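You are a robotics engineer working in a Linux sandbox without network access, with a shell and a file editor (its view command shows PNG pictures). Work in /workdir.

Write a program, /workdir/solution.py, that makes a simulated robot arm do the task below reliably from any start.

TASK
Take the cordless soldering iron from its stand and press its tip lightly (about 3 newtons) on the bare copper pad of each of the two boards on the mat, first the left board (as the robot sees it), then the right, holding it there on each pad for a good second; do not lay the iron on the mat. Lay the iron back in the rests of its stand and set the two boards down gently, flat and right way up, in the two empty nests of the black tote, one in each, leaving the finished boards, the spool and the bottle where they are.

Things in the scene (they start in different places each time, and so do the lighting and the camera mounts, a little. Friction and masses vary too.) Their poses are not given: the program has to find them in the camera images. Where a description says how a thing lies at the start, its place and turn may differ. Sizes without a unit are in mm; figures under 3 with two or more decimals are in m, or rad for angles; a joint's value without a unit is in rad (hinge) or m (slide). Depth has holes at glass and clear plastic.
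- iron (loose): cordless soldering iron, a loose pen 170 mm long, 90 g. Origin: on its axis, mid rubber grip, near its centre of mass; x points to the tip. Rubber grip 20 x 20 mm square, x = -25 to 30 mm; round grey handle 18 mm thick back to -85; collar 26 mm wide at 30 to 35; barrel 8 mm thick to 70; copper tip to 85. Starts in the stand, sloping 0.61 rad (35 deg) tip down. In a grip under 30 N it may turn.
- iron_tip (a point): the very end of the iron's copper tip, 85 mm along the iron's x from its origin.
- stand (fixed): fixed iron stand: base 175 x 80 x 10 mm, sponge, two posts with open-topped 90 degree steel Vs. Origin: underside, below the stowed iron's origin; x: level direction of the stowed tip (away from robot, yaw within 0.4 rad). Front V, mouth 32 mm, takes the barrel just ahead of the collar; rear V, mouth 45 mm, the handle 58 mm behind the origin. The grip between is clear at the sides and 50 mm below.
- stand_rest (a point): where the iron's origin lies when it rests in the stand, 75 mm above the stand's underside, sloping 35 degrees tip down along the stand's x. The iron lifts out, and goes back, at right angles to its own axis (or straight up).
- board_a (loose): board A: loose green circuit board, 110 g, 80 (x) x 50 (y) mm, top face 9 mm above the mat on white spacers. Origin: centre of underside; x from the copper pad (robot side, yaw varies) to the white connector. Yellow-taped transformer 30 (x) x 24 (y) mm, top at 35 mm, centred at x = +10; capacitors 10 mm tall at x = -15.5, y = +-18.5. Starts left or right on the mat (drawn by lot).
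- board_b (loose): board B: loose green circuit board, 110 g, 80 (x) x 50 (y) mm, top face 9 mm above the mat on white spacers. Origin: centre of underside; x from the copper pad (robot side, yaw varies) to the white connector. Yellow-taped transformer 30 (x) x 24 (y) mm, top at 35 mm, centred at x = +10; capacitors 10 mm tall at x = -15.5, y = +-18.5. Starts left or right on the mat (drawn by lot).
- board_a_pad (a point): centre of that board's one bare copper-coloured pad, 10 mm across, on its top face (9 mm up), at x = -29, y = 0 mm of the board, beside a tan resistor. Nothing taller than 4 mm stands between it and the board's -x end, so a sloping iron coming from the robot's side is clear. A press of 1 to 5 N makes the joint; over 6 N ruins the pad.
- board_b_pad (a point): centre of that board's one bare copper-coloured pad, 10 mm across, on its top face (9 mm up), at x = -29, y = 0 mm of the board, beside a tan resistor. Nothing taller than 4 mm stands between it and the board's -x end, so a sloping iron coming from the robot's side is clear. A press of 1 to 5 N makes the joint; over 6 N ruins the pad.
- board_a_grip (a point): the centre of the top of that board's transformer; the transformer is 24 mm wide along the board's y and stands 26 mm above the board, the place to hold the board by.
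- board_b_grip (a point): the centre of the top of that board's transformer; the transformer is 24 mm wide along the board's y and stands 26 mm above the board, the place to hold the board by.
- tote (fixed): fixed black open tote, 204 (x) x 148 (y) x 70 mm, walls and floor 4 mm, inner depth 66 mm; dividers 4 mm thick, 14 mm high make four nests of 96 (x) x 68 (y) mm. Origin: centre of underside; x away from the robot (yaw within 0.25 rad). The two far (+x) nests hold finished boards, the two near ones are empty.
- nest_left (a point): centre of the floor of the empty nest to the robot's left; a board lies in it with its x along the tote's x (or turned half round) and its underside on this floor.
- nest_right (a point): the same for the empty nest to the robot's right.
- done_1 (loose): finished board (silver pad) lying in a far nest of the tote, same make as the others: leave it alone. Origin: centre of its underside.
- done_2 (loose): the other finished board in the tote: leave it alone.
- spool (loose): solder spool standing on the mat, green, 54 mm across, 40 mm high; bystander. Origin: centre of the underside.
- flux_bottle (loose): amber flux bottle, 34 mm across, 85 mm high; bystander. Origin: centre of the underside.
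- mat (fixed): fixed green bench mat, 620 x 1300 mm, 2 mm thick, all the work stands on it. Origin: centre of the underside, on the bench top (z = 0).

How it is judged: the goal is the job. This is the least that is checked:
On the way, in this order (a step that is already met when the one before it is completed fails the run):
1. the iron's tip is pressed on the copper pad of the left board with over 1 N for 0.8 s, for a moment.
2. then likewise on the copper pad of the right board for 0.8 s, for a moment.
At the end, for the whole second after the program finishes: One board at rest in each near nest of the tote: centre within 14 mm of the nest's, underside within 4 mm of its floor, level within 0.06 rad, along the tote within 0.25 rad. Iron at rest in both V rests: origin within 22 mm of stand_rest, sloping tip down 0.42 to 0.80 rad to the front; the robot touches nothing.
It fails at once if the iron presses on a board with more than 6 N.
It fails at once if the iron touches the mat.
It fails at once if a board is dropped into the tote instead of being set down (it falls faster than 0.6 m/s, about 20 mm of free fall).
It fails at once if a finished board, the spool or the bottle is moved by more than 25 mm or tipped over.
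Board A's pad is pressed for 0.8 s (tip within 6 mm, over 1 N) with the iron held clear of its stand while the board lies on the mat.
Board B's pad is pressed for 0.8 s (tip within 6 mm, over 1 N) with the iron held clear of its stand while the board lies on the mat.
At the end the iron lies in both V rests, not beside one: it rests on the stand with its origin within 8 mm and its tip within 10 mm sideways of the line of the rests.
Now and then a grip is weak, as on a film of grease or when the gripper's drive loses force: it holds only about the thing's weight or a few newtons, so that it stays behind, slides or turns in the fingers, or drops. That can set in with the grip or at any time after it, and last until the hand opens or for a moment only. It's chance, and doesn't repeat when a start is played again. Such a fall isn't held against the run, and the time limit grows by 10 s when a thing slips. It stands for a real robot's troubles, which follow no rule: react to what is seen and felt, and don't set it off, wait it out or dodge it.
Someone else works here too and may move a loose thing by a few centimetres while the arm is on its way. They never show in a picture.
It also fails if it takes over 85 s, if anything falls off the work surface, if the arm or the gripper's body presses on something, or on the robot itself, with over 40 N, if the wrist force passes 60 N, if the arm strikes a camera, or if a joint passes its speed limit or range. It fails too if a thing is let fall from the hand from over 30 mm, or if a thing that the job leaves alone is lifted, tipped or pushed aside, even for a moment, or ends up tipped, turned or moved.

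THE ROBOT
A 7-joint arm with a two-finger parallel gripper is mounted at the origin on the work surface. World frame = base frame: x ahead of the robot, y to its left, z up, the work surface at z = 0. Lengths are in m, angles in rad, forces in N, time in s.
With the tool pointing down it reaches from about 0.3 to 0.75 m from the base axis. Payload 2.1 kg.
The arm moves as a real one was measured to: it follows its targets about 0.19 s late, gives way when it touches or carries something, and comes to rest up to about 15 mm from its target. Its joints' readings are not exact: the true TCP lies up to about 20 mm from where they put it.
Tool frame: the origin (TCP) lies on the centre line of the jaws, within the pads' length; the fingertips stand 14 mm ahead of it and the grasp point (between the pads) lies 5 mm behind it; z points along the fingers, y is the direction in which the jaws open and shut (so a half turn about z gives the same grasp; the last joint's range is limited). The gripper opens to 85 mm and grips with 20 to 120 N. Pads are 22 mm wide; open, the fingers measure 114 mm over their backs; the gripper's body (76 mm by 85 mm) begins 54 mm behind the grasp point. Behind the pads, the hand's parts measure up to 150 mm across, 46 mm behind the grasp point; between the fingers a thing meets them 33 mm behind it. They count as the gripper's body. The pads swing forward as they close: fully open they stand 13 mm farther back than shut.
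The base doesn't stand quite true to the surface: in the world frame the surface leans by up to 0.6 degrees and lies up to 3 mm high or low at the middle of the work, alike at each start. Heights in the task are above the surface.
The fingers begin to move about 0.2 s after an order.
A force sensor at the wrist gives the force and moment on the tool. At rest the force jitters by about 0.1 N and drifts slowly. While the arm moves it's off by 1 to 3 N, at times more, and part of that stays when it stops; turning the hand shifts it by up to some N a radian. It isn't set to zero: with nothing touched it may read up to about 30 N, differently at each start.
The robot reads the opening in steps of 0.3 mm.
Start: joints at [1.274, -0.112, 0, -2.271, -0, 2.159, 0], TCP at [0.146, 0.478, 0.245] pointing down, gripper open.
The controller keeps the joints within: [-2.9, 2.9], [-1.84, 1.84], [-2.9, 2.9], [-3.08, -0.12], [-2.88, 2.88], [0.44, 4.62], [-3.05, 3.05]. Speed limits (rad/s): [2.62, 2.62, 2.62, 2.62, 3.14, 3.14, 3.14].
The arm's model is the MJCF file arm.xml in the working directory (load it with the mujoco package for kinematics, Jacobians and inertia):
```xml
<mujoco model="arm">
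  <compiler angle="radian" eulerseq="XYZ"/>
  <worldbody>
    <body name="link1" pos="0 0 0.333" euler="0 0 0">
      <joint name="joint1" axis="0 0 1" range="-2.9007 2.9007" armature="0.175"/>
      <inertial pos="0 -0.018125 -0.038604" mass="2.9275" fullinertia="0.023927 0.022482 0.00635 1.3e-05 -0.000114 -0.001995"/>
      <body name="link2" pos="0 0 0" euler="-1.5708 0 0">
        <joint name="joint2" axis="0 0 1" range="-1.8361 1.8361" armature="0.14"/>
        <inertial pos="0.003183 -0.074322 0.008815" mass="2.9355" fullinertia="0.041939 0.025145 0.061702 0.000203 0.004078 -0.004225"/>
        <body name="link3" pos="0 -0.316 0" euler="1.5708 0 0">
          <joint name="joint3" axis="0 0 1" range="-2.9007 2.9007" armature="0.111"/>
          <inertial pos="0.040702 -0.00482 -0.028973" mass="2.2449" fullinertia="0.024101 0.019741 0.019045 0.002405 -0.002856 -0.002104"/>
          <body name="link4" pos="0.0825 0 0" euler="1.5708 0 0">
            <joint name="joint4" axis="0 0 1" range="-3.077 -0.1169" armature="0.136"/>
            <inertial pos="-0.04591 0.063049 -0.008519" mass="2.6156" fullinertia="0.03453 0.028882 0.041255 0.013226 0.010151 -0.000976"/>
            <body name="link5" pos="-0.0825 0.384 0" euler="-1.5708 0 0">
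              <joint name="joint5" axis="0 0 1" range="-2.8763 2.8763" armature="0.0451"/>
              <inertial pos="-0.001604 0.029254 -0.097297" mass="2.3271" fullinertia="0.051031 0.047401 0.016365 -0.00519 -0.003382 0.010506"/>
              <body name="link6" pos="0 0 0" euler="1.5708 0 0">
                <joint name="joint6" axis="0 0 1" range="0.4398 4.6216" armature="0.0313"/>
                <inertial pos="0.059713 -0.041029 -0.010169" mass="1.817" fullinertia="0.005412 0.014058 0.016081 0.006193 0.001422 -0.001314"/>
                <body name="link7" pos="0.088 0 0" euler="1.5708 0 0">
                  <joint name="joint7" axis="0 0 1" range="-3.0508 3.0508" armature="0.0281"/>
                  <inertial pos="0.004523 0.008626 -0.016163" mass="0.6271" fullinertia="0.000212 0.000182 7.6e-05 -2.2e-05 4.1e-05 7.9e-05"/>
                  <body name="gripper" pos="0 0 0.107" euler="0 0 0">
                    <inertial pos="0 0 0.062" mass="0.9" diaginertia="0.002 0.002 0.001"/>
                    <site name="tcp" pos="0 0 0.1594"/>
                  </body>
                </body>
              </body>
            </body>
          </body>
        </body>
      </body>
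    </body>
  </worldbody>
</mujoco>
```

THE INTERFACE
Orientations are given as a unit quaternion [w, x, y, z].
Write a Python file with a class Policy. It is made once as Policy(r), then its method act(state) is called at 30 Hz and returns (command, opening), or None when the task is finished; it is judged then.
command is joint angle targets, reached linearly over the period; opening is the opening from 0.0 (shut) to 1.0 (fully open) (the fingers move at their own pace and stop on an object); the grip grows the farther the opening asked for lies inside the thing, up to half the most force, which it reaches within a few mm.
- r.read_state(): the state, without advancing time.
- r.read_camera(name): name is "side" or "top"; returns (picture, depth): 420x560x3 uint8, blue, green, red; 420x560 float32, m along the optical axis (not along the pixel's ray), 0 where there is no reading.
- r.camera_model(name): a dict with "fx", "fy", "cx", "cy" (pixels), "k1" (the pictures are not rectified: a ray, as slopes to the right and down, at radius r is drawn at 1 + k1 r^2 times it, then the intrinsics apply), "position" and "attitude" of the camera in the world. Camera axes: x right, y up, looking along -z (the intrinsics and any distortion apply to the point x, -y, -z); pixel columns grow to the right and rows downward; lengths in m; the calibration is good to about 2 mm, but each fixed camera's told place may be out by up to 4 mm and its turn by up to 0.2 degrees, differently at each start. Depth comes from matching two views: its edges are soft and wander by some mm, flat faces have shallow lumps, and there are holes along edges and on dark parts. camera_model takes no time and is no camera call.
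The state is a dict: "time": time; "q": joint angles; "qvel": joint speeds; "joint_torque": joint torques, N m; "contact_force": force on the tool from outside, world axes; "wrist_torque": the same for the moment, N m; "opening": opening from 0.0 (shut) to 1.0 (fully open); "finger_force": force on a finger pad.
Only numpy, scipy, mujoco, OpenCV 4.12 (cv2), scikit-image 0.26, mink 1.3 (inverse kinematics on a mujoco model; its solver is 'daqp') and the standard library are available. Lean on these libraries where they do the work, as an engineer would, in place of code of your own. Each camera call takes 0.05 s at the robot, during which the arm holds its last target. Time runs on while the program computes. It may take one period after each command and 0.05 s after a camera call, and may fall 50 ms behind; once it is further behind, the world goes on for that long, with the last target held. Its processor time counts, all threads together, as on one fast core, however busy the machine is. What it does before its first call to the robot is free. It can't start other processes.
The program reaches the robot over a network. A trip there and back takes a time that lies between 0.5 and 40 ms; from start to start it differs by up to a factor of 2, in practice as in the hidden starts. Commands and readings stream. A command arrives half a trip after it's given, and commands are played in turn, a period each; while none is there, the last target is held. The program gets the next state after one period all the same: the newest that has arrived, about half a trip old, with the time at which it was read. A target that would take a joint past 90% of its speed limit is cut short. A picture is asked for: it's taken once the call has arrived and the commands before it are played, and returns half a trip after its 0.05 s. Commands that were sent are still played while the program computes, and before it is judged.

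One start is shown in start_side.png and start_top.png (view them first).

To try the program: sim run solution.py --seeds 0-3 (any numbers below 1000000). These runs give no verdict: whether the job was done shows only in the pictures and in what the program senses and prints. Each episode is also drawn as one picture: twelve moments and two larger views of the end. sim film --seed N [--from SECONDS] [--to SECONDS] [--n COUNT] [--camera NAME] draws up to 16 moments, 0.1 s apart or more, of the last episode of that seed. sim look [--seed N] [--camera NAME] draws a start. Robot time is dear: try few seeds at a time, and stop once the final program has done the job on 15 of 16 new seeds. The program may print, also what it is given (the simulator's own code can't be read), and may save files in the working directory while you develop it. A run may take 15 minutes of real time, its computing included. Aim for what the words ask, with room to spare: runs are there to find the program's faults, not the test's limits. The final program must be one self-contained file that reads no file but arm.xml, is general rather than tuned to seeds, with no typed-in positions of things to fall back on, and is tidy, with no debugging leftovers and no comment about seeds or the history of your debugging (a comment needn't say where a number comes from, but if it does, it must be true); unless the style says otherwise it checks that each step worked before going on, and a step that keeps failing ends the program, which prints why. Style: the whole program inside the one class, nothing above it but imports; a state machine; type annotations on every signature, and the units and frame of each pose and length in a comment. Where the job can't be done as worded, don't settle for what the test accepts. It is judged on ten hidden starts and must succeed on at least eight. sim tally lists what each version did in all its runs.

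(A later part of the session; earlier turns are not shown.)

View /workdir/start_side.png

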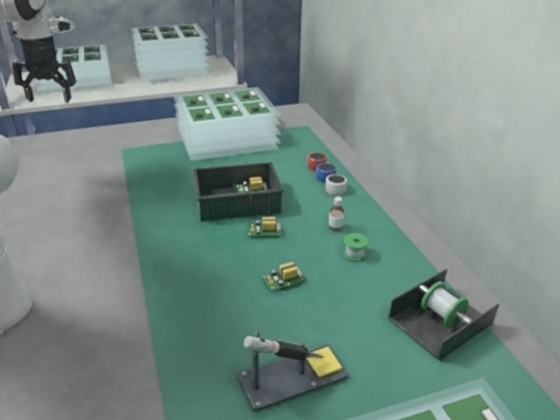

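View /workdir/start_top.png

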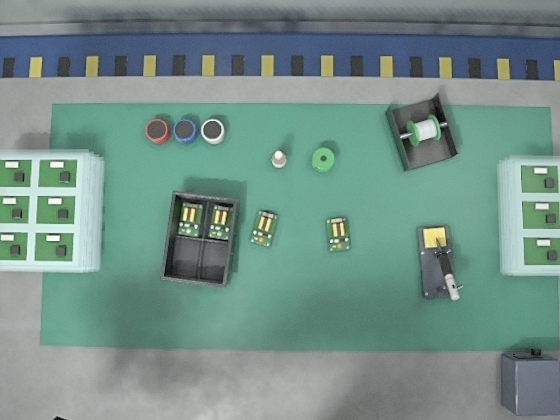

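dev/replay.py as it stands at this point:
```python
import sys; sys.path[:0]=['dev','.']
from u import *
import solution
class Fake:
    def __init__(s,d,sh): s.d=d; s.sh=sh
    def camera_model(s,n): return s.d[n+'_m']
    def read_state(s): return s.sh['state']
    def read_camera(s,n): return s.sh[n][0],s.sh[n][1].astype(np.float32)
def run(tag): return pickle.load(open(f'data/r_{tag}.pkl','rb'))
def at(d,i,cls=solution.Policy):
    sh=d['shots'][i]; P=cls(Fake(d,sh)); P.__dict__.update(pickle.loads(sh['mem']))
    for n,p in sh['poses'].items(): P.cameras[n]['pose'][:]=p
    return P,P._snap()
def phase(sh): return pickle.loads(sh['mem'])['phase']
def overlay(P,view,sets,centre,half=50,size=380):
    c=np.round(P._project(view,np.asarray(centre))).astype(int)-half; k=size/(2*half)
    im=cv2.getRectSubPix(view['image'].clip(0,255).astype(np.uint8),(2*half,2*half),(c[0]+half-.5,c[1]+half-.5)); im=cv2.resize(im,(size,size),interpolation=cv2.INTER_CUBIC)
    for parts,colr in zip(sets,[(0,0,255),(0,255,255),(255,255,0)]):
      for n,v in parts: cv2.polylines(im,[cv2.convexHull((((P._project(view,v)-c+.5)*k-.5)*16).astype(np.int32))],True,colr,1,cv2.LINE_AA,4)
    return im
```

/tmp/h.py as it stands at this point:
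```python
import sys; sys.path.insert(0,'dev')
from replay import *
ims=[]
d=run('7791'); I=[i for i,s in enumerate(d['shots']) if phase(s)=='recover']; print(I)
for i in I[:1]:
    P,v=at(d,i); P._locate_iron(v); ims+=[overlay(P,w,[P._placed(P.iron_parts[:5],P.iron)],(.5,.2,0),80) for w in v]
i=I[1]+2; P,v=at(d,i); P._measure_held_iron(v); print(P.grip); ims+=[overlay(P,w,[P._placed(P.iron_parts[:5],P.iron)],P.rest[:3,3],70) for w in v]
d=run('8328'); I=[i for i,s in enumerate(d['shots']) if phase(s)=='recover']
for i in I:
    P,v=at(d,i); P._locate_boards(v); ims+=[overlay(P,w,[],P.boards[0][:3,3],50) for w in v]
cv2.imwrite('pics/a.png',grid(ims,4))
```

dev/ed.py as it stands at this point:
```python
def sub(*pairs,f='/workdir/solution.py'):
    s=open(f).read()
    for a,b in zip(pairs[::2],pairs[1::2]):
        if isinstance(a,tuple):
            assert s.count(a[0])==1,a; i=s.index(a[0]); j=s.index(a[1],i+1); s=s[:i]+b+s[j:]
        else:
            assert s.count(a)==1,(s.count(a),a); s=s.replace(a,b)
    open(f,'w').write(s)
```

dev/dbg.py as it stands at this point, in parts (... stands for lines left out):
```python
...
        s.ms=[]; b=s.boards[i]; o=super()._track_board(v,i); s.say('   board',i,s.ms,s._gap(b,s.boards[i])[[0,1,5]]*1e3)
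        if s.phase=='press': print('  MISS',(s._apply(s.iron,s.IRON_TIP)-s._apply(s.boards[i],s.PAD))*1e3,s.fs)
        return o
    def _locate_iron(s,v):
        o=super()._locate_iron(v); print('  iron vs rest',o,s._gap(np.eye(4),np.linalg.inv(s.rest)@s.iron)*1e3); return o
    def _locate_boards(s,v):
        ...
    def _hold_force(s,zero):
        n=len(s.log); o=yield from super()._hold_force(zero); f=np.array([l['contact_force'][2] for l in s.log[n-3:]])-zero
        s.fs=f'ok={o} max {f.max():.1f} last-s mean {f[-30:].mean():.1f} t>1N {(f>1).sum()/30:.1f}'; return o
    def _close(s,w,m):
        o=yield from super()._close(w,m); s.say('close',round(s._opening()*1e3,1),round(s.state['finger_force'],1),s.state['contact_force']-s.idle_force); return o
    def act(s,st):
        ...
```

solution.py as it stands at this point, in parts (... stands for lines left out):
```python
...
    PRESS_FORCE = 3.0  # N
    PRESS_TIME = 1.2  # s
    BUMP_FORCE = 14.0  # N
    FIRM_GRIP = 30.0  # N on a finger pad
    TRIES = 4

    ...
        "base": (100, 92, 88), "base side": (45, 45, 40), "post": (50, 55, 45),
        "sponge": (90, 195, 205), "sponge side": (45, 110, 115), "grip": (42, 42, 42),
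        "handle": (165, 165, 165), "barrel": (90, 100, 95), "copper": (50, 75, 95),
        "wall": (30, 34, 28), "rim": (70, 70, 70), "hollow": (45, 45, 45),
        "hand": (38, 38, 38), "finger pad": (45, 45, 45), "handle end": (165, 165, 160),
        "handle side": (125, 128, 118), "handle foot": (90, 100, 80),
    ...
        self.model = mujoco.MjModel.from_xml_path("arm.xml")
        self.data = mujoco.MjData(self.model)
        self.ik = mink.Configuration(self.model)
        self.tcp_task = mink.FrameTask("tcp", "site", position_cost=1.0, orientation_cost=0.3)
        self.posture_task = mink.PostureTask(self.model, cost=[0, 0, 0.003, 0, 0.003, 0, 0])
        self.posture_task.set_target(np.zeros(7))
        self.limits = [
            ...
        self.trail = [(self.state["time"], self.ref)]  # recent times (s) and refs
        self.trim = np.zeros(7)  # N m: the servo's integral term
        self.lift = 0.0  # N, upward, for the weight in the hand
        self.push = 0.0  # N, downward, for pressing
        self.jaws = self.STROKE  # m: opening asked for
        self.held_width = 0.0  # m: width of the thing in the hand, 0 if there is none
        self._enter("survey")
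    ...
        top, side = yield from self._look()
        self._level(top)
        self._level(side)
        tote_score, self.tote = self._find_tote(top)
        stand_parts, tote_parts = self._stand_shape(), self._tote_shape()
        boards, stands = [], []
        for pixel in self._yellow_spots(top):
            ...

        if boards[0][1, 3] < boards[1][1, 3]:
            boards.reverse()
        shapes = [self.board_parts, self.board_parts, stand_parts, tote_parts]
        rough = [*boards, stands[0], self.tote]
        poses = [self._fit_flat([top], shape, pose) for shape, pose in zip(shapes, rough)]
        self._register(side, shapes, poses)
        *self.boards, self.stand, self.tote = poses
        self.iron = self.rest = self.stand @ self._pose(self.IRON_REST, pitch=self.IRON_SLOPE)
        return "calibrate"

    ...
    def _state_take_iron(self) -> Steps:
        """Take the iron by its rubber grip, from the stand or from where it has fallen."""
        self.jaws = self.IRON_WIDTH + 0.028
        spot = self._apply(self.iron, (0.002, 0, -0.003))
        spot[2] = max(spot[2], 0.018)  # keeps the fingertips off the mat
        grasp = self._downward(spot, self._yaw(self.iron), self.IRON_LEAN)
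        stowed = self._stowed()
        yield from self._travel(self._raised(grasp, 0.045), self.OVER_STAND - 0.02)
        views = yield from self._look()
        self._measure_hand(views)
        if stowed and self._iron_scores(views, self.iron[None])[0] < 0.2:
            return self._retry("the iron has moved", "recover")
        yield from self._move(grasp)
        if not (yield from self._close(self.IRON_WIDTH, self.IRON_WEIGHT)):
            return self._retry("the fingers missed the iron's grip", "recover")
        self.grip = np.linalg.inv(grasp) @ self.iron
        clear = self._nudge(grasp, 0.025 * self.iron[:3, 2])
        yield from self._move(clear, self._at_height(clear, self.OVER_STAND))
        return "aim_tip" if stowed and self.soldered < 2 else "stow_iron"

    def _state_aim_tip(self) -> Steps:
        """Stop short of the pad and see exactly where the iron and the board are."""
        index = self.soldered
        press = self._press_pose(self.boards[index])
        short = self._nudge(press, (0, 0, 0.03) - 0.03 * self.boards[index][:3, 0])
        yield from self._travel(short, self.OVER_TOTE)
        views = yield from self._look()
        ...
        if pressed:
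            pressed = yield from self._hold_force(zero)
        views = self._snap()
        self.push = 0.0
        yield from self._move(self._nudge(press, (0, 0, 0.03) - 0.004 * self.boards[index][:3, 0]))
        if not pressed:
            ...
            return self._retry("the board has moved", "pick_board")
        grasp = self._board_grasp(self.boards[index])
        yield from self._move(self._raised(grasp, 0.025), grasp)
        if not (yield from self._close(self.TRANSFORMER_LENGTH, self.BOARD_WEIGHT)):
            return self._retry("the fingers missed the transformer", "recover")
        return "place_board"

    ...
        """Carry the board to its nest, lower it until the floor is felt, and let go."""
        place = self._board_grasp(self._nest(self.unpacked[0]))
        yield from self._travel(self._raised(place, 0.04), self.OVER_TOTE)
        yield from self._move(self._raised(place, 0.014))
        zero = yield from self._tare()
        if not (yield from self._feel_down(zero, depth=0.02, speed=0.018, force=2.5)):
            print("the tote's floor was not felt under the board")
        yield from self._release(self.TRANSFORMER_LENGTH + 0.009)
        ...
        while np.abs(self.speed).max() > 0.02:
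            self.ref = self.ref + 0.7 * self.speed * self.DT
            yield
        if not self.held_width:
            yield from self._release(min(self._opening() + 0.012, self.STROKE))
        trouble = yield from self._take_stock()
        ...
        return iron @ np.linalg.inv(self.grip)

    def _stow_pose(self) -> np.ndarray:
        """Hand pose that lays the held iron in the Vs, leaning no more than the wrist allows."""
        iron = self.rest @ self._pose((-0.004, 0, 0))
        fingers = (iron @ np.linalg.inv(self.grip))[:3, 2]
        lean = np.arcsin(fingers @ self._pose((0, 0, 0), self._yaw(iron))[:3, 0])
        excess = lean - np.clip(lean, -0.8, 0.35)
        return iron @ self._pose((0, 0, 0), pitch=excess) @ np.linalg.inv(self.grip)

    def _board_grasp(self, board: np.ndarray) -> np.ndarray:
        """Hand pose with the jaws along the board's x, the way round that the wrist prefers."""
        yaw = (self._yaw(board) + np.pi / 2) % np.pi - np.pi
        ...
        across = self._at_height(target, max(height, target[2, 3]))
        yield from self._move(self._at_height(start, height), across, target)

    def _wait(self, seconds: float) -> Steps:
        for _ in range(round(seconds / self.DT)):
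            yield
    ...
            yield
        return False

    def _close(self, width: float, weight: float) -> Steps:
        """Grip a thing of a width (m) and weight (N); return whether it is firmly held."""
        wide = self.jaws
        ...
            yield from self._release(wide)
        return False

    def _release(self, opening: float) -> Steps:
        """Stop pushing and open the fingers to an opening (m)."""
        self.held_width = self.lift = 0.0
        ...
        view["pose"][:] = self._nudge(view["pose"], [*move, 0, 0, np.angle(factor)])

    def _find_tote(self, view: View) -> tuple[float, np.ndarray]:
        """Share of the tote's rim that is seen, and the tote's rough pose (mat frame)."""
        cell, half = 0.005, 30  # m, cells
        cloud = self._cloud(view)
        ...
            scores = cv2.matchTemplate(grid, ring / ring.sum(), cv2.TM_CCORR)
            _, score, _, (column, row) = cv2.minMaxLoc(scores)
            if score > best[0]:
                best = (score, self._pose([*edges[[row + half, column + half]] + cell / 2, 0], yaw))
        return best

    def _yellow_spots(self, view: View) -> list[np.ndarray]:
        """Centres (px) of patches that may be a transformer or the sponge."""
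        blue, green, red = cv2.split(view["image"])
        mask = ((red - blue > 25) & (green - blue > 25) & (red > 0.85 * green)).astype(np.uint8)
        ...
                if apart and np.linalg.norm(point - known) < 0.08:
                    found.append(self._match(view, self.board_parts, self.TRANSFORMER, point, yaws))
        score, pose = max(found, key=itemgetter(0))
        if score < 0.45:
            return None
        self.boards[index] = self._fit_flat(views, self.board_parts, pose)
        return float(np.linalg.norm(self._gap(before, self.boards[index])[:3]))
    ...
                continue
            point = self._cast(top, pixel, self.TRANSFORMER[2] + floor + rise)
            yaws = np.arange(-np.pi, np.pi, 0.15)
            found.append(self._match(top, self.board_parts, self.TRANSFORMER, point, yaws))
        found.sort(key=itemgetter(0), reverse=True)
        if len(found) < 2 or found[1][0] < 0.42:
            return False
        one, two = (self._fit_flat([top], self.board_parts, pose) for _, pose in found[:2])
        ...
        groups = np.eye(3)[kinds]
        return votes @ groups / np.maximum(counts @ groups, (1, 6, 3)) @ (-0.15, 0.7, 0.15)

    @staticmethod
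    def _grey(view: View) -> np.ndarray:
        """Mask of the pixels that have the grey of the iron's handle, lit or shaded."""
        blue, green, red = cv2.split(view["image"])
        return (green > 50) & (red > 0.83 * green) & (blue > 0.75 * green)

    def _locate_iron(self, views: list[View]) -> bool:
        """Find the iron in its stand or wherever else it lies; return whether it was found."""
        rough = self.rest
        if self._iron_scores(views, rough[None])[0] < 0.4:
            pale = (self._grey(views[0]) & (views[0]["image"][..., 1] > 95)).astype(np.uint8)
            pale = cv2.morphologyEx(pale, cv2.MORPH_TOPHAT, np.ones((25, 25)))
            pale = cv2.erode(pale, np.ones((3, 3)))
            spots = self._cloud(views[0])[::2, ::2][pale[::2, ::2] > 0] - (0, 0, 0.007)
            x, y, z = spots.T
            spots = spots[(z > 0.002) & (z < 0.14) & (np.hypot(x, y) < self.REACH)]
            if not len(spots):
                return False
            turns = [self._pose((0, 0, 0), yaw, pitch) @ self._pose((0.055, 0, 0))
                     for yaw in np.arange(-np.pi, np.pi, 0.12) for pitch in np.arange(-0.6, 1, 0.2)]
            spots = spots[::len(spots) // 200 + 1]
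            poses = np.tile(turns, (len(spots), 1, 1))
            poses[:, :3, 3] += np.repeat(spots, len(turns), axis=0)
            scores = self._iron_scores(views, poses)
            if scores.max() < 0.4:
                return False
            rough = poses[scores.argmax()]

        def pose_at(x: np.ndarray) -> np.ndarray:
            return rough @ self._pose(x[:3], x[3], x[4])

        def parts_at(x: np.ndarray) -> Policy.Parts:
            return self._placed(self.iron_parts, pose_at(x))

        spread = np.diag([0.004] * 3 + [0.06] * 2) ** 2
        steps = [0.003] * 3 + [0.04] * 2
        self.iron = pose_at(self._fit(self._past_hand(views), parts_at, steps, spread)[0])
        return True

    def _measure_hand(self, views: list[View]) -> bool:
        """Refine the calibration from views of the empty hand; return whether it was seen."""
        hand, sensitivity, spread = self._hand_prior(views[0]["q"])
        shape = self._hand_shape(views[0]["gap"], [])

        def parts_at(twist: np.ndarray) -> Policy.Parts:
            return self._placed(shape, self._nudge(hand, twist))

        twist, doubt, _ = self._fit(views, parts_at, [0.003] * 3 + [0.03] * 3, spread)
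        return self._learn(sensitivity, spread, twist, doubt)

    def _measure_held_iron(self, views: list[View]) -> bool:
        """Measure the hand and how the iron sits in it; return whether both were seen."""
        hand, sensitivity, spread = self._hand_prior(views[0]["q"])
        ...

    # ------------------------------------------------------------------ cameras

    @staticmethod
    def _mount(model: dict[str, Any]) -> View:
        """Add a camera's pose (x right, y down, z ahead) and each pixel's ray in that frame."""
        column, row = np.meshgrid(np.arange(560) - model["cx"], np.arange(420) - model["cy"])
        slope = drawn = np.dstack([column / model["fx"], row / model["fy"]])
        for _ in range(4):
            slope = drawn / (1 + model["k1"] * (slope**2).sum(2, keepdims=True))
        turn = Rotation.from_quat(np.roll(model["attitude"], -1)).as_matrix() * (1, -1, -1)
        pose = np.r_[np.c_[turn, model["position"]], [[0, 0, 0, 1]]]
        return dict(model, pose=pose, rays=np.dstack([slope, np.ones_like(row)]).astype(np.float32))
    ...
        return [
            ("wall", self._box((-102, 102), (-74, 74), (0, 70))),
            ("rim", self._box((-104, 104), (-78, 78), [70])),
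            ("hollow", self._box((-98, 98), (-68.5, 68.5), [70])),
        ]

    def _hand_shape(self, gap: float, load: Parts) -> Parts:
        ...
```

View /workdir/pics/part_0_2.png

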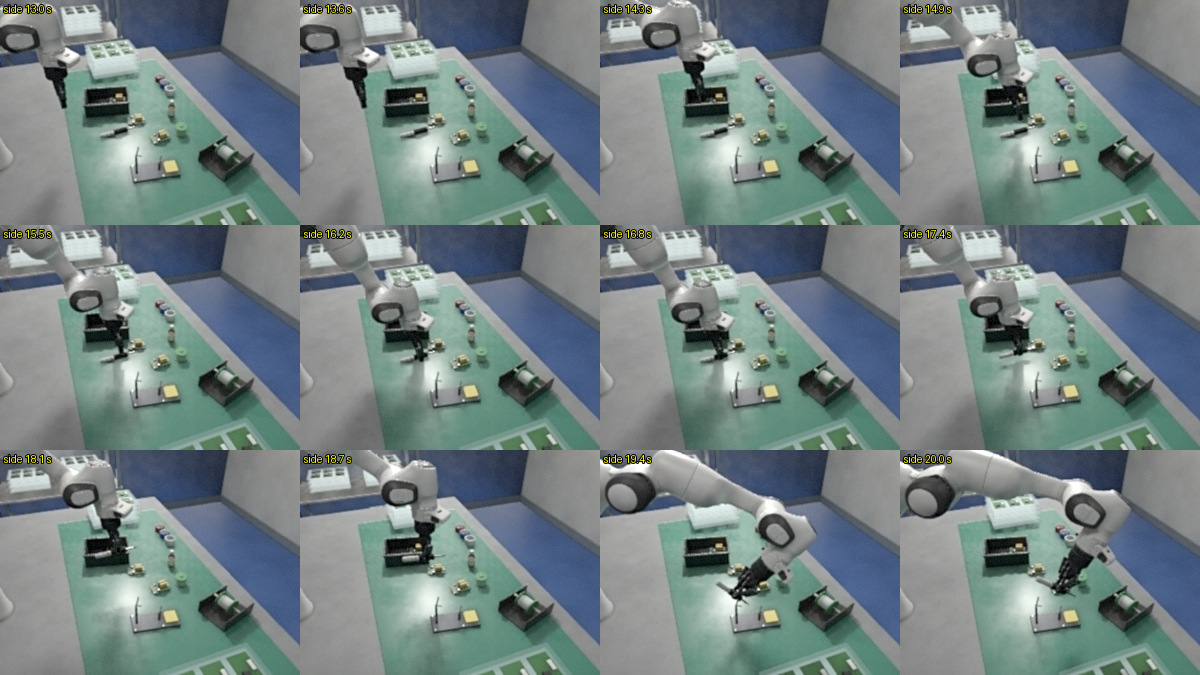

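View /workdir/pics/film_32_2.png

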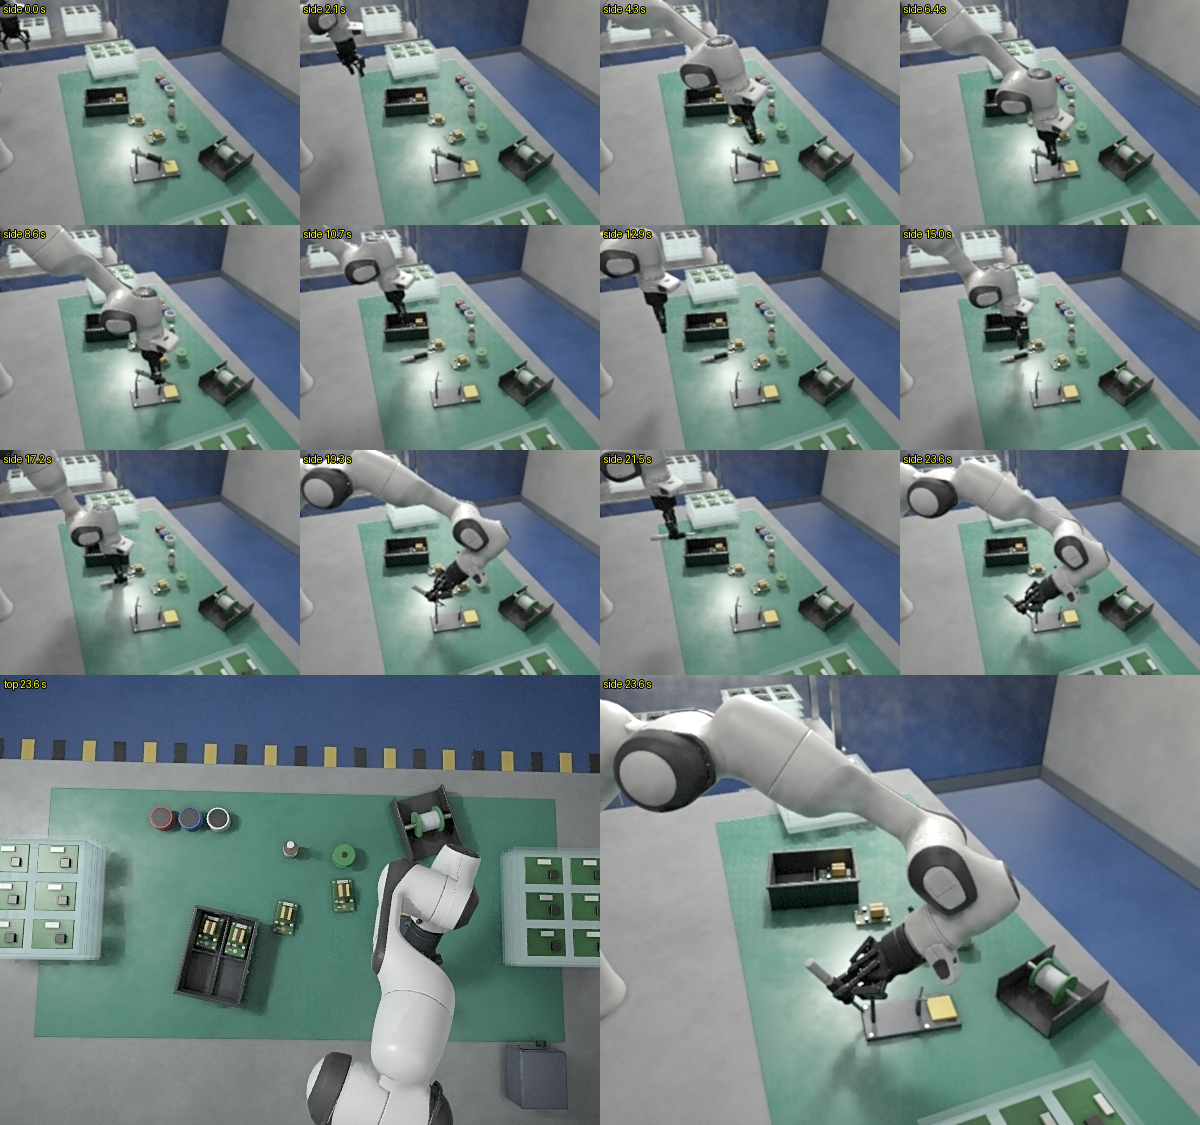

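```bash
cd /workdir; cat > /tmp/h.py <<'E'
import sys; sys.path.insert(0,'dev')
from replay import *
ims=[]
for tag in('8305','8877'):
  d=run(tag)
  for i,s in enumerate(d['shots']):
    if 3<=i<=9:
      P,v=at(d,i); w=P._past_hand(v,True); b=P.boards[0]
      print(tag,i,phase(s),*[P._fit_flat([x],P.board_parts,b)[:2,3]*1e3 for x in w])
for r in(.33,.4,.5,.6,.68,.74):
 for z in(.02,.175):
  o=[]
  for lean in(0,np.clip(1.5*(r-.33),0,.45),-np.clip((.775-r)/.28,0,.7)):
    P.ref=np.array([0,0,0,-2.3,0,2.3,0.])
    for k in range(60): P._aim(P._downward((r,0,z),.4,lean))
    o.append(np.r_[lean,P.ref[[2,3,4,5]]])
  print(r,z,*o)
E
python /tmp/h.py
```

```text
8305 3 aim_tip [586.51   2.55] [582.06  -3.72]
8305 4 press [588.45   8.49] [584.65   8.22]
8305 5 aim_tip [588.4    8.53] [584.47   8.1 ]
8305 6 press [588.41   8.56] [584.48   8.21]
8305 7 stow_iron [588.23   8.72] [587.69   8.5 ]
8305 8 stow_iron [588.22   8.61] [584.48   8.74]
8305 9 pick_board [587.69   8.5 ] [584.53   8.26]
8877 3 aim_tip [544.61  44.92] [542.99  44.61]
8877 4 press [544.67  44.88] [542.92  44.51]
8877 5 aim_tip [544.62  44.86] [543.11  44.66]
8877 6 press [544.39  44.86] [542.94  44.57]
8877 7 stow_iron [544.57  44.87] [541.59  45.3 ]
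8877 8 stow_iron [544.55  44.87] [544.27  44.85]
8877 9 pick_board [544.27  44.85] [543.01  44.58]
0.33 0.02 [ 0.    0.01 -2.92 -0.05  2.93] [ 0.    0.01 -2.92 -0.05  2.93] [-0.7  -0.08 -2.33 -0.22  2.02]
0.33 0.175 [ 0.   -0.01 -2.86 -0.04  2.32] [ 0.   -0.01 -2.86 -0.04  2.32] [-0.7  -0.01 -2.3  -0.22  1.65]
0.4 0.02 [ 0.    0.03 -2.71 -0.07  2.85] [ 0.11  0.1  -2.78  0.13  3.  ] [-0.7  -0.1  -2.08 -0.2   1.91]
0.4 0.175 [ 0.   -0.03 -2.65 -0.05  2.36] [ 0.11 -0.06 -2.74  0.    2.48] [-0.7  -0.1  -2.05 -0.21  1.59]
0.5 0.02 [ 0.   -0.   -2.38 -0.05  2.71] [ 0.26  0.32 -2.56  0.08  3.09] [-0.7  -0.12 -1.65 -0.17  1.72]
0.5 0.175 [ 0.   -0.03 -2.33 -0.04  2.33] [ 0.26 -0.1  -2.55  0.16  2.66] [-0.7  -0.12 -1.61 -0.2   1.45]
0.6 0.02 [ 0.   -0.02 -2.01 -0.04  2.54] [ 0.4   0.4  -2.31 -0.03  3.15] [-0.63 -0.12 -1.14 -0.15  1.56]
0.6 0.175 [ 0.   -0.   -1.96 -0.05  2.23] [ 0.4   0.14 -2.32  0.37  2.78] [-0.63 -0.11 -1.08 -0.17  1.3 ]
0.68 0.02 [ 0.   -0.02 -1.65 -0.04  2.38] [ 0.45  0.34 -2.04  0.05  3.07] [-0.34 -0.08 -1.1  -0.1   1.79]
0.68 0.175 [ 0.   -0.02 -1.6  -0.04  2.1 ] [ 0.45  0.23 -2.07  0.27  2.77] [-0.34 -0.08 -0.99 -0.11  1.52]
0.74 0.02 [ 0.   -0.02 -1.3  -0.04  2.22] [ 0.45  0.26 -1.79  0.08  2.95] [-0.13 -0.04 -1.05 -0.06  1.98]
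0.74 0.175 [ 0.   -0.02 -1.24 -0.04  1.96] [ 0.45  0.2  -1.82  0.18  2.68] [-0.13 -0.04 -0.95 -0.07  1.71]
```

```bash
cd /workdir; cat > dev/regtest.py <<'E'
import sys; sys.path.insert(0,'dev')
from replay import *
class T(solution.Policy):
    def _register(s,view,shapes,poses):
        def res():
          o=[]
          for sh,p in zip(shapes,poses):
            sc,r=s._match(view,sh,np.zeros(3),p[:3,3],[s._yaw(p)],10); f=s._fit_flat([view],sh,r); o.append(np.r_[sc,(f-r)[:2,3]*1e3,(f-p)[:2,3]*1e3].round(1))
          return o
        super()._register(view,shapes,poses); print(*res())
for f in sorted(glob.glob('data/r_[0-9]*'))+sorted(glob.glob('data/p3_*')):
    d=pickle.load(open(f,'rb')); P=T(Fake(d,d['shots'][0])); print(f[5:11],end=' ')
    for _ in P.steps: pass
E
python dev/regtest.py
```

```text
r_1425 [ 0.8  0.  -0.   0.  -0. ] [ 0.8  0.  -0.3  0.  -0.3] [0.9 0.1 0.3 0.1 0.3] [ 0.6 -0.2  0.4 -0.2  0.4]
r_5452 [ 0.8 -0.   0.6 -0.   0.6] [ 0.7 -0.2  0.3 -0.2  0.3] [ 0.9  0.1 -0.2  0.1 -0.2] [ 0.6  0.2 -0.2  0.2 -0.2]
r_5719 [ 0.5 -0.5 -0.7 -0.5 -0.7] [ 0.6 -0.3 -0.6 -0.3 -0.6] [0.7 0.4 0.5 0.4 0.5] [0.7 0.2 1.  0.2 1. ]
r_7791 [ 0.7  0.7  2.8 -0.6 -0.9] [ 0.7 -0.5 -0.2 -0.5 -0.2] [0.9 0.5 0.  0.5 0. ] [ 0.6 -0.1  4.9  1.  -0.6]
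r_8305 [ 0.7 -0.1  2.3 -3.2 -0.4] [ 0.8  0.1  2.1 -0.6 -0.6] [ 0.9 -0.2  0.3  1.6 -0.2] [ 0.6 -3.  -0.4 -3.  -0.4]
r_8328 [ 0.7  0.  -0.6  0.  -0.6] [ 0.8 -0.4 -0.6 -0.4 -0.6] [ 0.9 -0.1  0.  -0.1  0. ] [ 0.7  0.3 -0.1  0.3 -0.1]
r_8380 [0.7 0.4 0.2 0.4 0.2] [ 0.7  0.2 -0.3  0.2 -0.3] [ 0.7 -0.3  0.2 -0.3  0.2] [ 0.6 -0.4 -0.1 -0.4 -0.1]
r_8877 [ 0.7  0.2 -1.1 -1.9 -0.3] [ 0.7 -0.3  0.1 -0.3  0.1] [ 0.9 -0.6  0.2  1.  -0.5] [ 0.6 -1.3  1.   1.2 -0. ]
r_9589 [ 0.6  0.8  3.2 -0.  -0.4] [ 0.7 -0.2 -0.3 -0.2 -0.3] [ 0.9 -0.   0.1 -0.   0.1] [0.7 0.2 0.2 0.2 0.2]
p3_179 [ 0.6  0.7  3.6 -0.1 -0.1] [ 0.7 -0.3 -0.1 -0.3 -0.1] [0.9 0.1 0.1 0.1 0.1] [0.7 0.3 0.1 0.3 0.1]
p3_179 [ 0.7 -0.1 -0.1 -0.1 -0.1] [ 0.7  0.1 -0.2  0.1 -0.2] [ 0.9 -0.2  0.  -0.2  0. ] [ 0.6 -0.1  0.1 -0.1  0.1]
p3_179 [ 0.7 -0.3  2.4 -3.3 -0.3] [ 0.8  0.1  2.  -0.6 -0.7] [ 0.9 -0.2  0.3  1.6 -0.2] [ 0.6 -3.7 -0.6 -3.7 -0.6]
```

```bash
cd /workdir; cat > /tmp/h.py <<'E'
import sys; sys.path.insert(0,'dev')
from replay import *
ims=[]
class T(solution.Policy):
    def _register(s,view,shapes,poses):
          for sh,p in zip(shapes,poses):
            sc,r=s._match(view,sh,np.zeros(3),p[:3,3],[s._yaw(p)],10); f=s._fit_flat([view],sh,r); print(np.r_[sc,(r-p)[:2,3]*1e3,s._gap(p,f)[[0,1,5]]*1e3].round(1))
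          top=s._snap()[0]; r=s._find_tote(top)[1]; print('top',s._gap(r,p)*1e3,s._gap(p,s._fit_flat([top],sh,p))*1e3)
          ims.extend([overlay(s,top,[s._placed(sh,p)],p[:3,3],58,600),overlay(s,view,[s._placed(sh,f)],p[:3,3],58,600)])
for t in('8305','8877'):
    d=run(t); P=T(Fake(d,d['shots'][0]))
    for _ in P.steps: pass
cv2.imwrite('pics/a.png',grid(ims,2))
E
python /tmp/h.py
```

View /workdir/pics/a.png

```text
[  0.8  -1.   -3.4  -0.4  -1.1 -11.7]
[  0.8  -0.7  -2.8  -0.7  -1.5 -13. ]
[  0.9  -1.3  -4.5  -0.7  -2.8 -13.5]
[ 0.5 17.1  4.4  8.1  3.1  5. ]
top [-5.66 -4.12  0.    0.    0.   29.67] [-0.09 -0.05  0.    0.    0.   -0.5 ]
[  0.7   3.2  -5.2   4.2  -5.7 -16.7]
[ 0.7  4.8 -5.1  4.2 -6.1 -7.6]
[ 0.9  3.5 -6.3  3.5 -7.1 -0.7]
[ 0.6 10.1 -4.1 10.1 -3.5 -5. ]
top [ -7.71  -5.32   0.     0.     0.   -36.6 ] [-0.08 -0.05  0.    0.    0.   -0.55]
```

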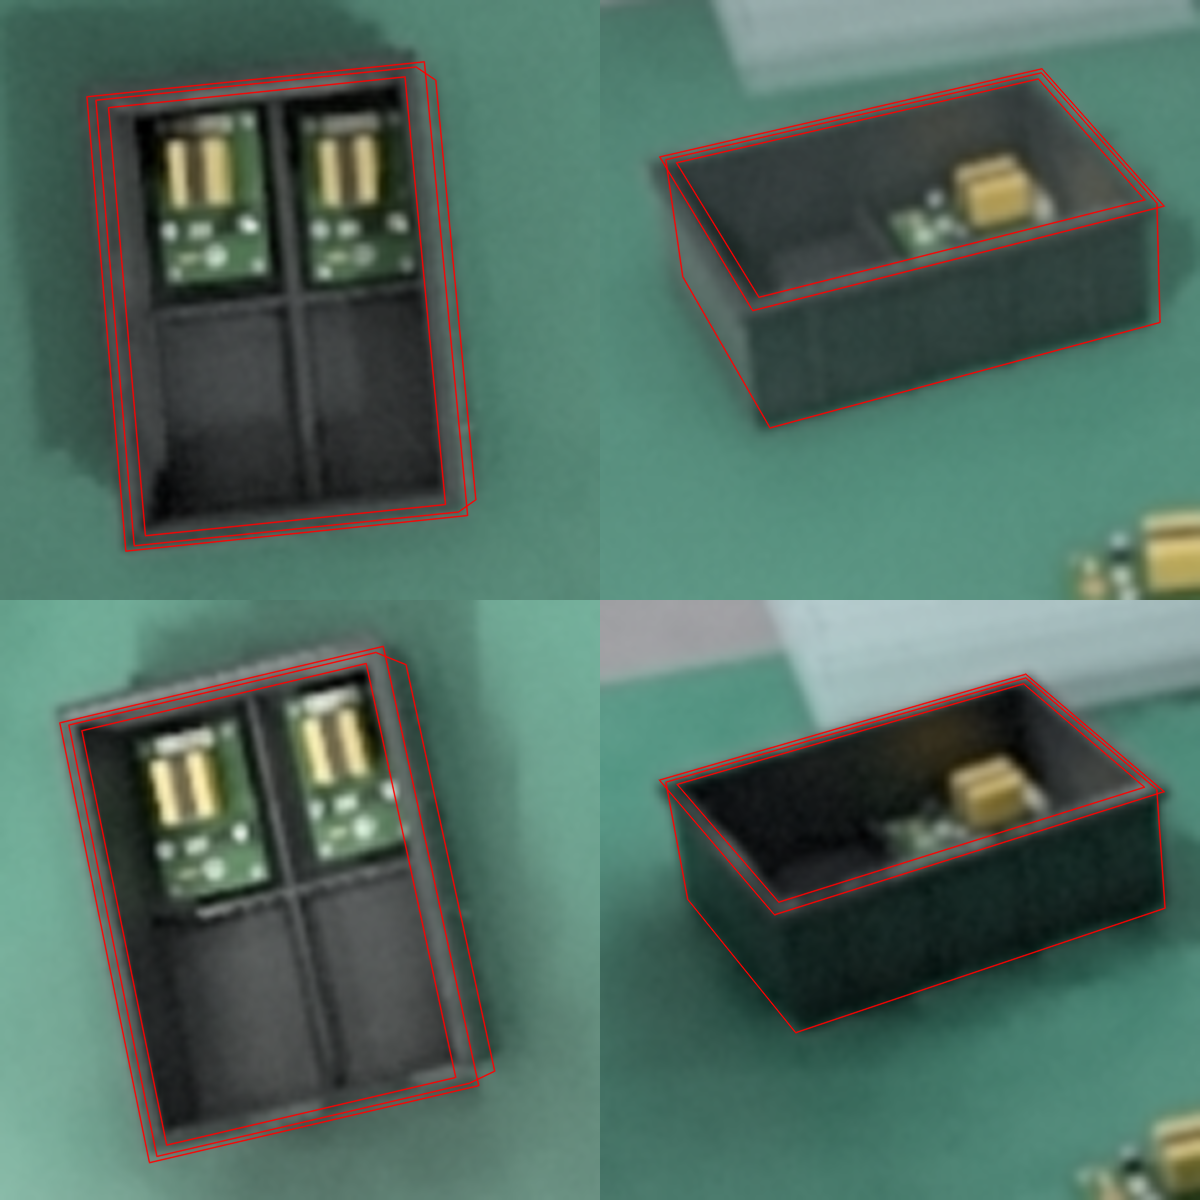

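```bash
cd /workdir; python - <<'E'
import sys; sys.path.insert(0,'dev')
from ed import sub
sub("tote_score, self.tote = self._find_tote(top)\n        stand_parts, tote_parts = self._stand_shape(), self._tote_shape()","tote_score, self.tote = self._find_tote(top)\n        stand_parts = self._stand_shape()",
("        shapes = [self.board_parts, self","        self.iron = self.rest = "),'''        shapes = [self.board_parts, self.board_parts, stand_parts]
        poses = [self._fit_flat([top], shape, pose) for shape, pose in zip(shapes, boards + stands)]
        self._register(side, shapes, poses)
        *self.boards, self.stand = poses
''',
"the tote's rough pose","the tote's pose",
'''cell / 2, 0], yaw))
        return best
''','''cell / 2, 0], yaw))
        tint = view["image"] / (view["image"].mean(2, keepdims=True) + 1) - 1  # the same in shadow
        unlit = dict(view, image=np.clip(100 + 300 * tint, 0, 255))
        return best[0], self._fit_flat([unlit], self._tote_shape(), best[1])
''',
'''"wall": (30, 34, 28), "rim": (70, 70, 70), "hollow": (45, 45, 45),''','''"wall": (110, 140, 50), "rim": (100, 100, 100),''',
'''            ("hollow", self._box((-98, 98), (-68.5, 68.5), [70])),
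''','',
'''mink.FrameTask("tcp", "site", position_cost=1.0, orientation_cost=0.3)''','''mink.FrameTask(
            "tcp", "site", position_cost=1.0, orientation_cost=0.3, lm_damping=10.0)''',
"FIRM_GRIP = 30.0  # N on a finger pad","FIRM_GRIP = 48.0  # N on a finger pad; a sound grip gives about 60",
("        spot = self._apply(self.iron, (0.002","    def _state_aim_tip"),'''        stowed = self._stowed()
        spot = self._apply(self.iron, (0.002, 0, -0.003))
        spot[2] = max(spot[2], 0.020)  # keeps the fingertips off the mat
        lean = self.IRON_LEAN + self.IRON_SLOPE + np.arcsin(self.iron[2, 0])
        grasp = self._downward(spot, self._yaw(self.iron), self._reachable_lean(self.iron, lean))
        yield from self._travel(self._raised(grasp, 0.045), self.OVER_STAND - 0.02)
        views = yield from self._look()
        self._measure_hand(views)
        if stowed and self._iron_scores(views, self.iron[None])[0] < 0.2:
            return self._retry("the iron has moved", "recover")
        yield from self._move(grasp)
        self.grip = np.linalg.inv(grasp) @ self.iron
        clear = self._nudge(grasp, 0.025 * self.iron[:3, 2])
        way_out = [clear, self._at_height(clear, self.OVER_STAND)]
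        if not (yield from self._pick_up(self.IRON_WIDTH, self.IRON_WEIGHT, grasp, way_out)):
            return self._retry("the fingers got no hold of the iron", "recover")
        return self._next_job()

''',
'''        if not (yield from self._close(self.TRANSFORMER_LENGTH, self.BOARD_WEIGHT)):
            return self._retry("the fingers missed the transformer", "recover")''',
'''        way_out = [self._at_height(grasp, self.OVER_TOTE)]
        held = yield from self._pick_up(self.TRANSFORMER_LENGTH, self.BOARD_WEIGHT, grasp, way_out)
        if not held:
            return self._retry("the fingers got no hold of the transformer", "recover")''',
"self._raised(place, 0.014)","self._raised(place, 0.017)","depth=0.02, speed=0.018","depth=0.025, speed=0.02",
('''        self.push = 0.0
        while np.abs(self.speed)''',"        if not self.held_width:"),"        yield from self._brake()\n",
"lean - np.clip(lean, -0.8, 0.35)","lean - self._reachable_lean(iron, lean)",
"leaning no more than the wrist allows","leaning no more than the arm can",
'''    def _board_grasp''','''    @staticmethod
    def _reachable_lean(place: np.ndarray, lean: float) -> float:
        """The nearest lean (rad) at a pose that straightens neither the elbow nor the wrist."""
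        radius = np.hypot(*place[:2, 3])  # m from the base axis
        back = np.interp(radius, (0.57, 0.77), (-0.7, 0.0))
        ahead = np.interp(radius + place[2, 3], (0.37, 0.72), (0.0, 0.4))
        return float(np.clip(lean, back, ahead))

    def _board_grasp''',
("    def _close(self","    def _release"),'''    def _pick_up(self, width: float, weight: float, grasp: np.ndarray,
                 way_out: list[np.ndarray]) -> Steps:
        """Grip a thing of a width (m) and weight (N) and lift it through TCP poses (mat frame).
        If the grip feels weak, set it back and grip anew. Return whether it is firmly held."""
        wide = self.jaws
        for _ in range(3):
            for self.jaws in np.linspace(wide, width - 0.004, 9):
                yield
            self.jaws = 0.0
            yield from self._wait(0.45)
            if abs(self._opening() - width) > 0.004:
                yield from self._release(wide)
                return False
            self.held_width, self.lift = width, weight
            for _ in self._move(*way_out):
                if not self._firm():
                    break
                yield
            else:
                return True
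            print(f"{self.state['time']:.1f} s, {self.phase}: the grip feels weak; gripping anew")
            yield from self._brake()
            risen = self._kinematics(self.ref)[0][2, 3]  # m
            way_back = [pose for pose in reversed(way_out) if pose[2, 3] < risen]
            yield from self._move(*way_back, grasp)
            yield from self._wait(0.15)
            yield from self._release(wide)
        return False

''',
'''    def _wait(self''','''    def _brake(self) -> Steps:
        while np.abs(self.speed).max() > 0.02:
            self.ref = self.ref + 0.7 * self.speed * self.DT
            yield

    def _wait(self''',
("    def _locate_iron","    def _measure_hand"),'''    def _locate_iron(self, views: list[View]) -> bool:
        """Find the iron in its stand or wherever else it lies; return whether it was found."""
        in_stand = self._iron_scores(views, self.rest[None])[0] > 0.4
        guesses = [self.rest] if in_stand else self._guess_iron(views)
        if guesses:
            self.iron = max((self._fit_iron(views, g) for g in guesses), key=itemgetter(0))[1]
        return bool(guesses)

    def _guess_iron(self, views: list[View]) -> list[np.ndarray]:
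        """A few rough poses (mat frame) that lay the handle through narrow, pale, raised spots."""
        top = views[0]
        pale = (self._grey(top) & (top["image"][..., 1] > 110)).astype(np.uint8)
        cloud = self._cloud(top)
        pale &= (cv2.medianBlur(cloud[..., 2].copy(), 5) > 0.008)
        pale = cv2.erode(cv2.morphologyEx(pale, cv2.MORPH_TOPHAT, np.ones((25, 25))), None)
        spots = [spot - (0, 0, 0.007) for spot in cloud[::2, ::2][pale[::2, ::2] > 0]
                 if spot[2] < 0.14 and np.hypot(*spot[:2]) < self.REACH and not self._in_tote(spot)]
        if not spots:
            return []
        spots = spots[::len(spots) // 200 + 1]
        turns = [self._pose((0, 0, 0), yaw, pitch) @ self._pose((0.055, 0, 0))
                 for yaw in np.arange(-np.pi, np.pi, 0.12) for pitch in np.arange(-0.6, 1, 0.2)]
        poses = np.tile(turns, (len(spots), 1, 1))
        poses[:, :3, 3] += np.repeat(spots, len(turns), axis=0)
        poses = poses[poses[:, 2, 3] > abs(poses[:, 2, 0]) * self.IRON_TIP[0] - 0.005]
        scores, guesses = self._iron_scores(views, poses), []
        while len(guesses) < 5 and scores.max() > 0.4:
            guesses.append(poses[scores.argmax()])
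            scores[np.linalg.norm(poses[:, :3, 3] - guesses[-1][:3, 3], axis=1) < 0.015] = 0
        return guesses

    def _fit_iron(self, views: list[View], rough: np.ndarray) -> tuple[float, np.ndarray]:
        """Merit and refined pose (mat frame) of the iron lying free."""

        def pose_at(x: np.ndarray) -> np.ndarray:
            return rough @ self._pose(x[:3], x[3], x[4])

        def parts_at(x: np.ndarray) -> Policy.Parts:
            return self._placed(self.iron_parts, pose_at(x))

        spread = np.diag([0.004] * 3 + [0.06] * 2) ** 2
        x, _, merit = self._fit(self._past_hand(views), parts_at, [0.003] * 3 + [0.04] * 2, spread)
        return merit, pose_at(x)

''',
'''            found.append(self._match(top, self.board_parts, self.TRANSFORMER, point, yaws))
''','''            score, pose = self._match(top, self.board_parts, self.TRANSFORMER, point, yaws)
            if score > (0.45 if floor else 0.58):
                found.append((score, pose))
''',
"if len(found) < 2 or found[1][0] < 0.42:","if len(found) < 2:",
'''        if score < 0.45:
''','''        unmoved = np.linalg.norm(self._gap(before, pose)[:3]) < 0.005
        if score < (0.35 if unmoved else 0.47):
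''',
)
sub(("    def _close","    def act"),'',f='dev/dbg.py')
E
python dev/regtest.py
cat > /tmp/h.py <<'E'
import sys,time; sys.path.insert(0,'dev')
from replay import *
ims=[]
for f in sorted(glob.glob('data/r_[0-9]*'))+sorted(glob.glob('data/p3_*')):
    d=pickle.load(open(f,'rb')); P=solution.Policy(Fake(d,d['shots'][0]))
    for _ in P.steps: pass
    ims.append(overlay(P,P._snap()[0],[P._placed(P._tote_shape()[1:]+[('a',P._box((-98,98),[0],[18])),('a',P._box([0],(-70,70),[18]))],P.tote)],P.tote[:3,3],58,500))
d=run('irondrop'); P,v=at(d,4); t=time.time(); print(P._locate_iron(v),P.iron,time.time()-t,[P._fit_iron(v,g)[0] for g in P._guess_iron(v)])
cv2.imwrite('pics/a.png',grid(ims[:9],3))
E
python /tmp/h.py
```

View /workdir/pics/a.png

```text
r_1425 [ 0.8 -0.   0.1 -0.   0.1] [ 0.8  0.1 -0.1  0.1 -0.1] [0.9 0.1 0.1 0.1 0.1]
r_5452 [0.8 0.2 0.4 0.2 0.4] [ 0.7 -0.2 -0.  -0.2 -0. ] [ 0.9  0.  -0.1  0.  -0.1]
r_5719 [0.5 0.  0.4 0.  0.4] [ 0.6  0.1 -0.2  0.1 -0.2] [ 0.7 -0.2  0.1 -0.2  0.1]
r_7791 [ 0.7  1.1  2.8 -0.2 -0.9] [ 0.7 -0.3 -0.1 -0.3 -0.1] [0.9 0.3 0.1 0.3 0.1]
r_8305 [ 0.8 -0.2 -0.3 -0.2 -0.3] [ 0.8 -0.   0.1 -0.   0.1] [ 0.9 -0.2 -0.1 -0.2 -0.1]
r_8328 [ 0.7  0.1 -0.1  0.1 -0.1] [ 0.8 -0.3 -0.4 -0.3 -0.4] [ 0.9 -0.1 -0.1 -0.1 -0.1]
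r_8380 [0.7 0.  0.2 0.  0.2] [ 0.7  0.1 -0.3  0.1 -0.3] [ 0.7 -0.1  0.1 -0.1  0.1]
r_8877 [ 0.7 -0.  -0.4 -0.  -0.4] [0.7 0.  0.  0.  0. ] [ 0.9 -0.1 -0.2 -0.1 -0.2]
r_9589 [0.6 0.1 0.  0.1 0. ] [ 0.7 -0.1 -0.  -0.1 -0. ] [ 0.9 -0.  -0.1 -0.  -0.1]
p3_179 [0.6 0.2 0.1 0.2 0.1] [ 0.7 -0.1  0.  -0.1  0. ] [ 0.9  0.  -0.   0.  -0. ]
p3_179 [ 0.7 -0.2  0.  -0.2  0. ] [ 0.8  0.  -0.1  0.  -0.1] [ 0.9 -0.1 -0.1 -0.1 -0.1]
p3_179 [ 0.8 -0.2 -0.2 -0.2 -0.2] [0.8 0.  0.1 0.  0.1] [ 0.9 -0.2 -0.1 -0.2 -0.1]
True [[ 1.    0.03  0.04  0.48]
 [-0.03  1.   -0.    0.1 ]
 [-0.04 -0.    1.    0.  ]
 [ 0.    0.    0.    1.  ]] 0.3180732727050781 [np.float64(1232.2410757807324), np.float64(272.72304480112916), np.float64(475.89226465906637), np.float64(47.82807587871403), np.float64(96.34084382780733)]
```

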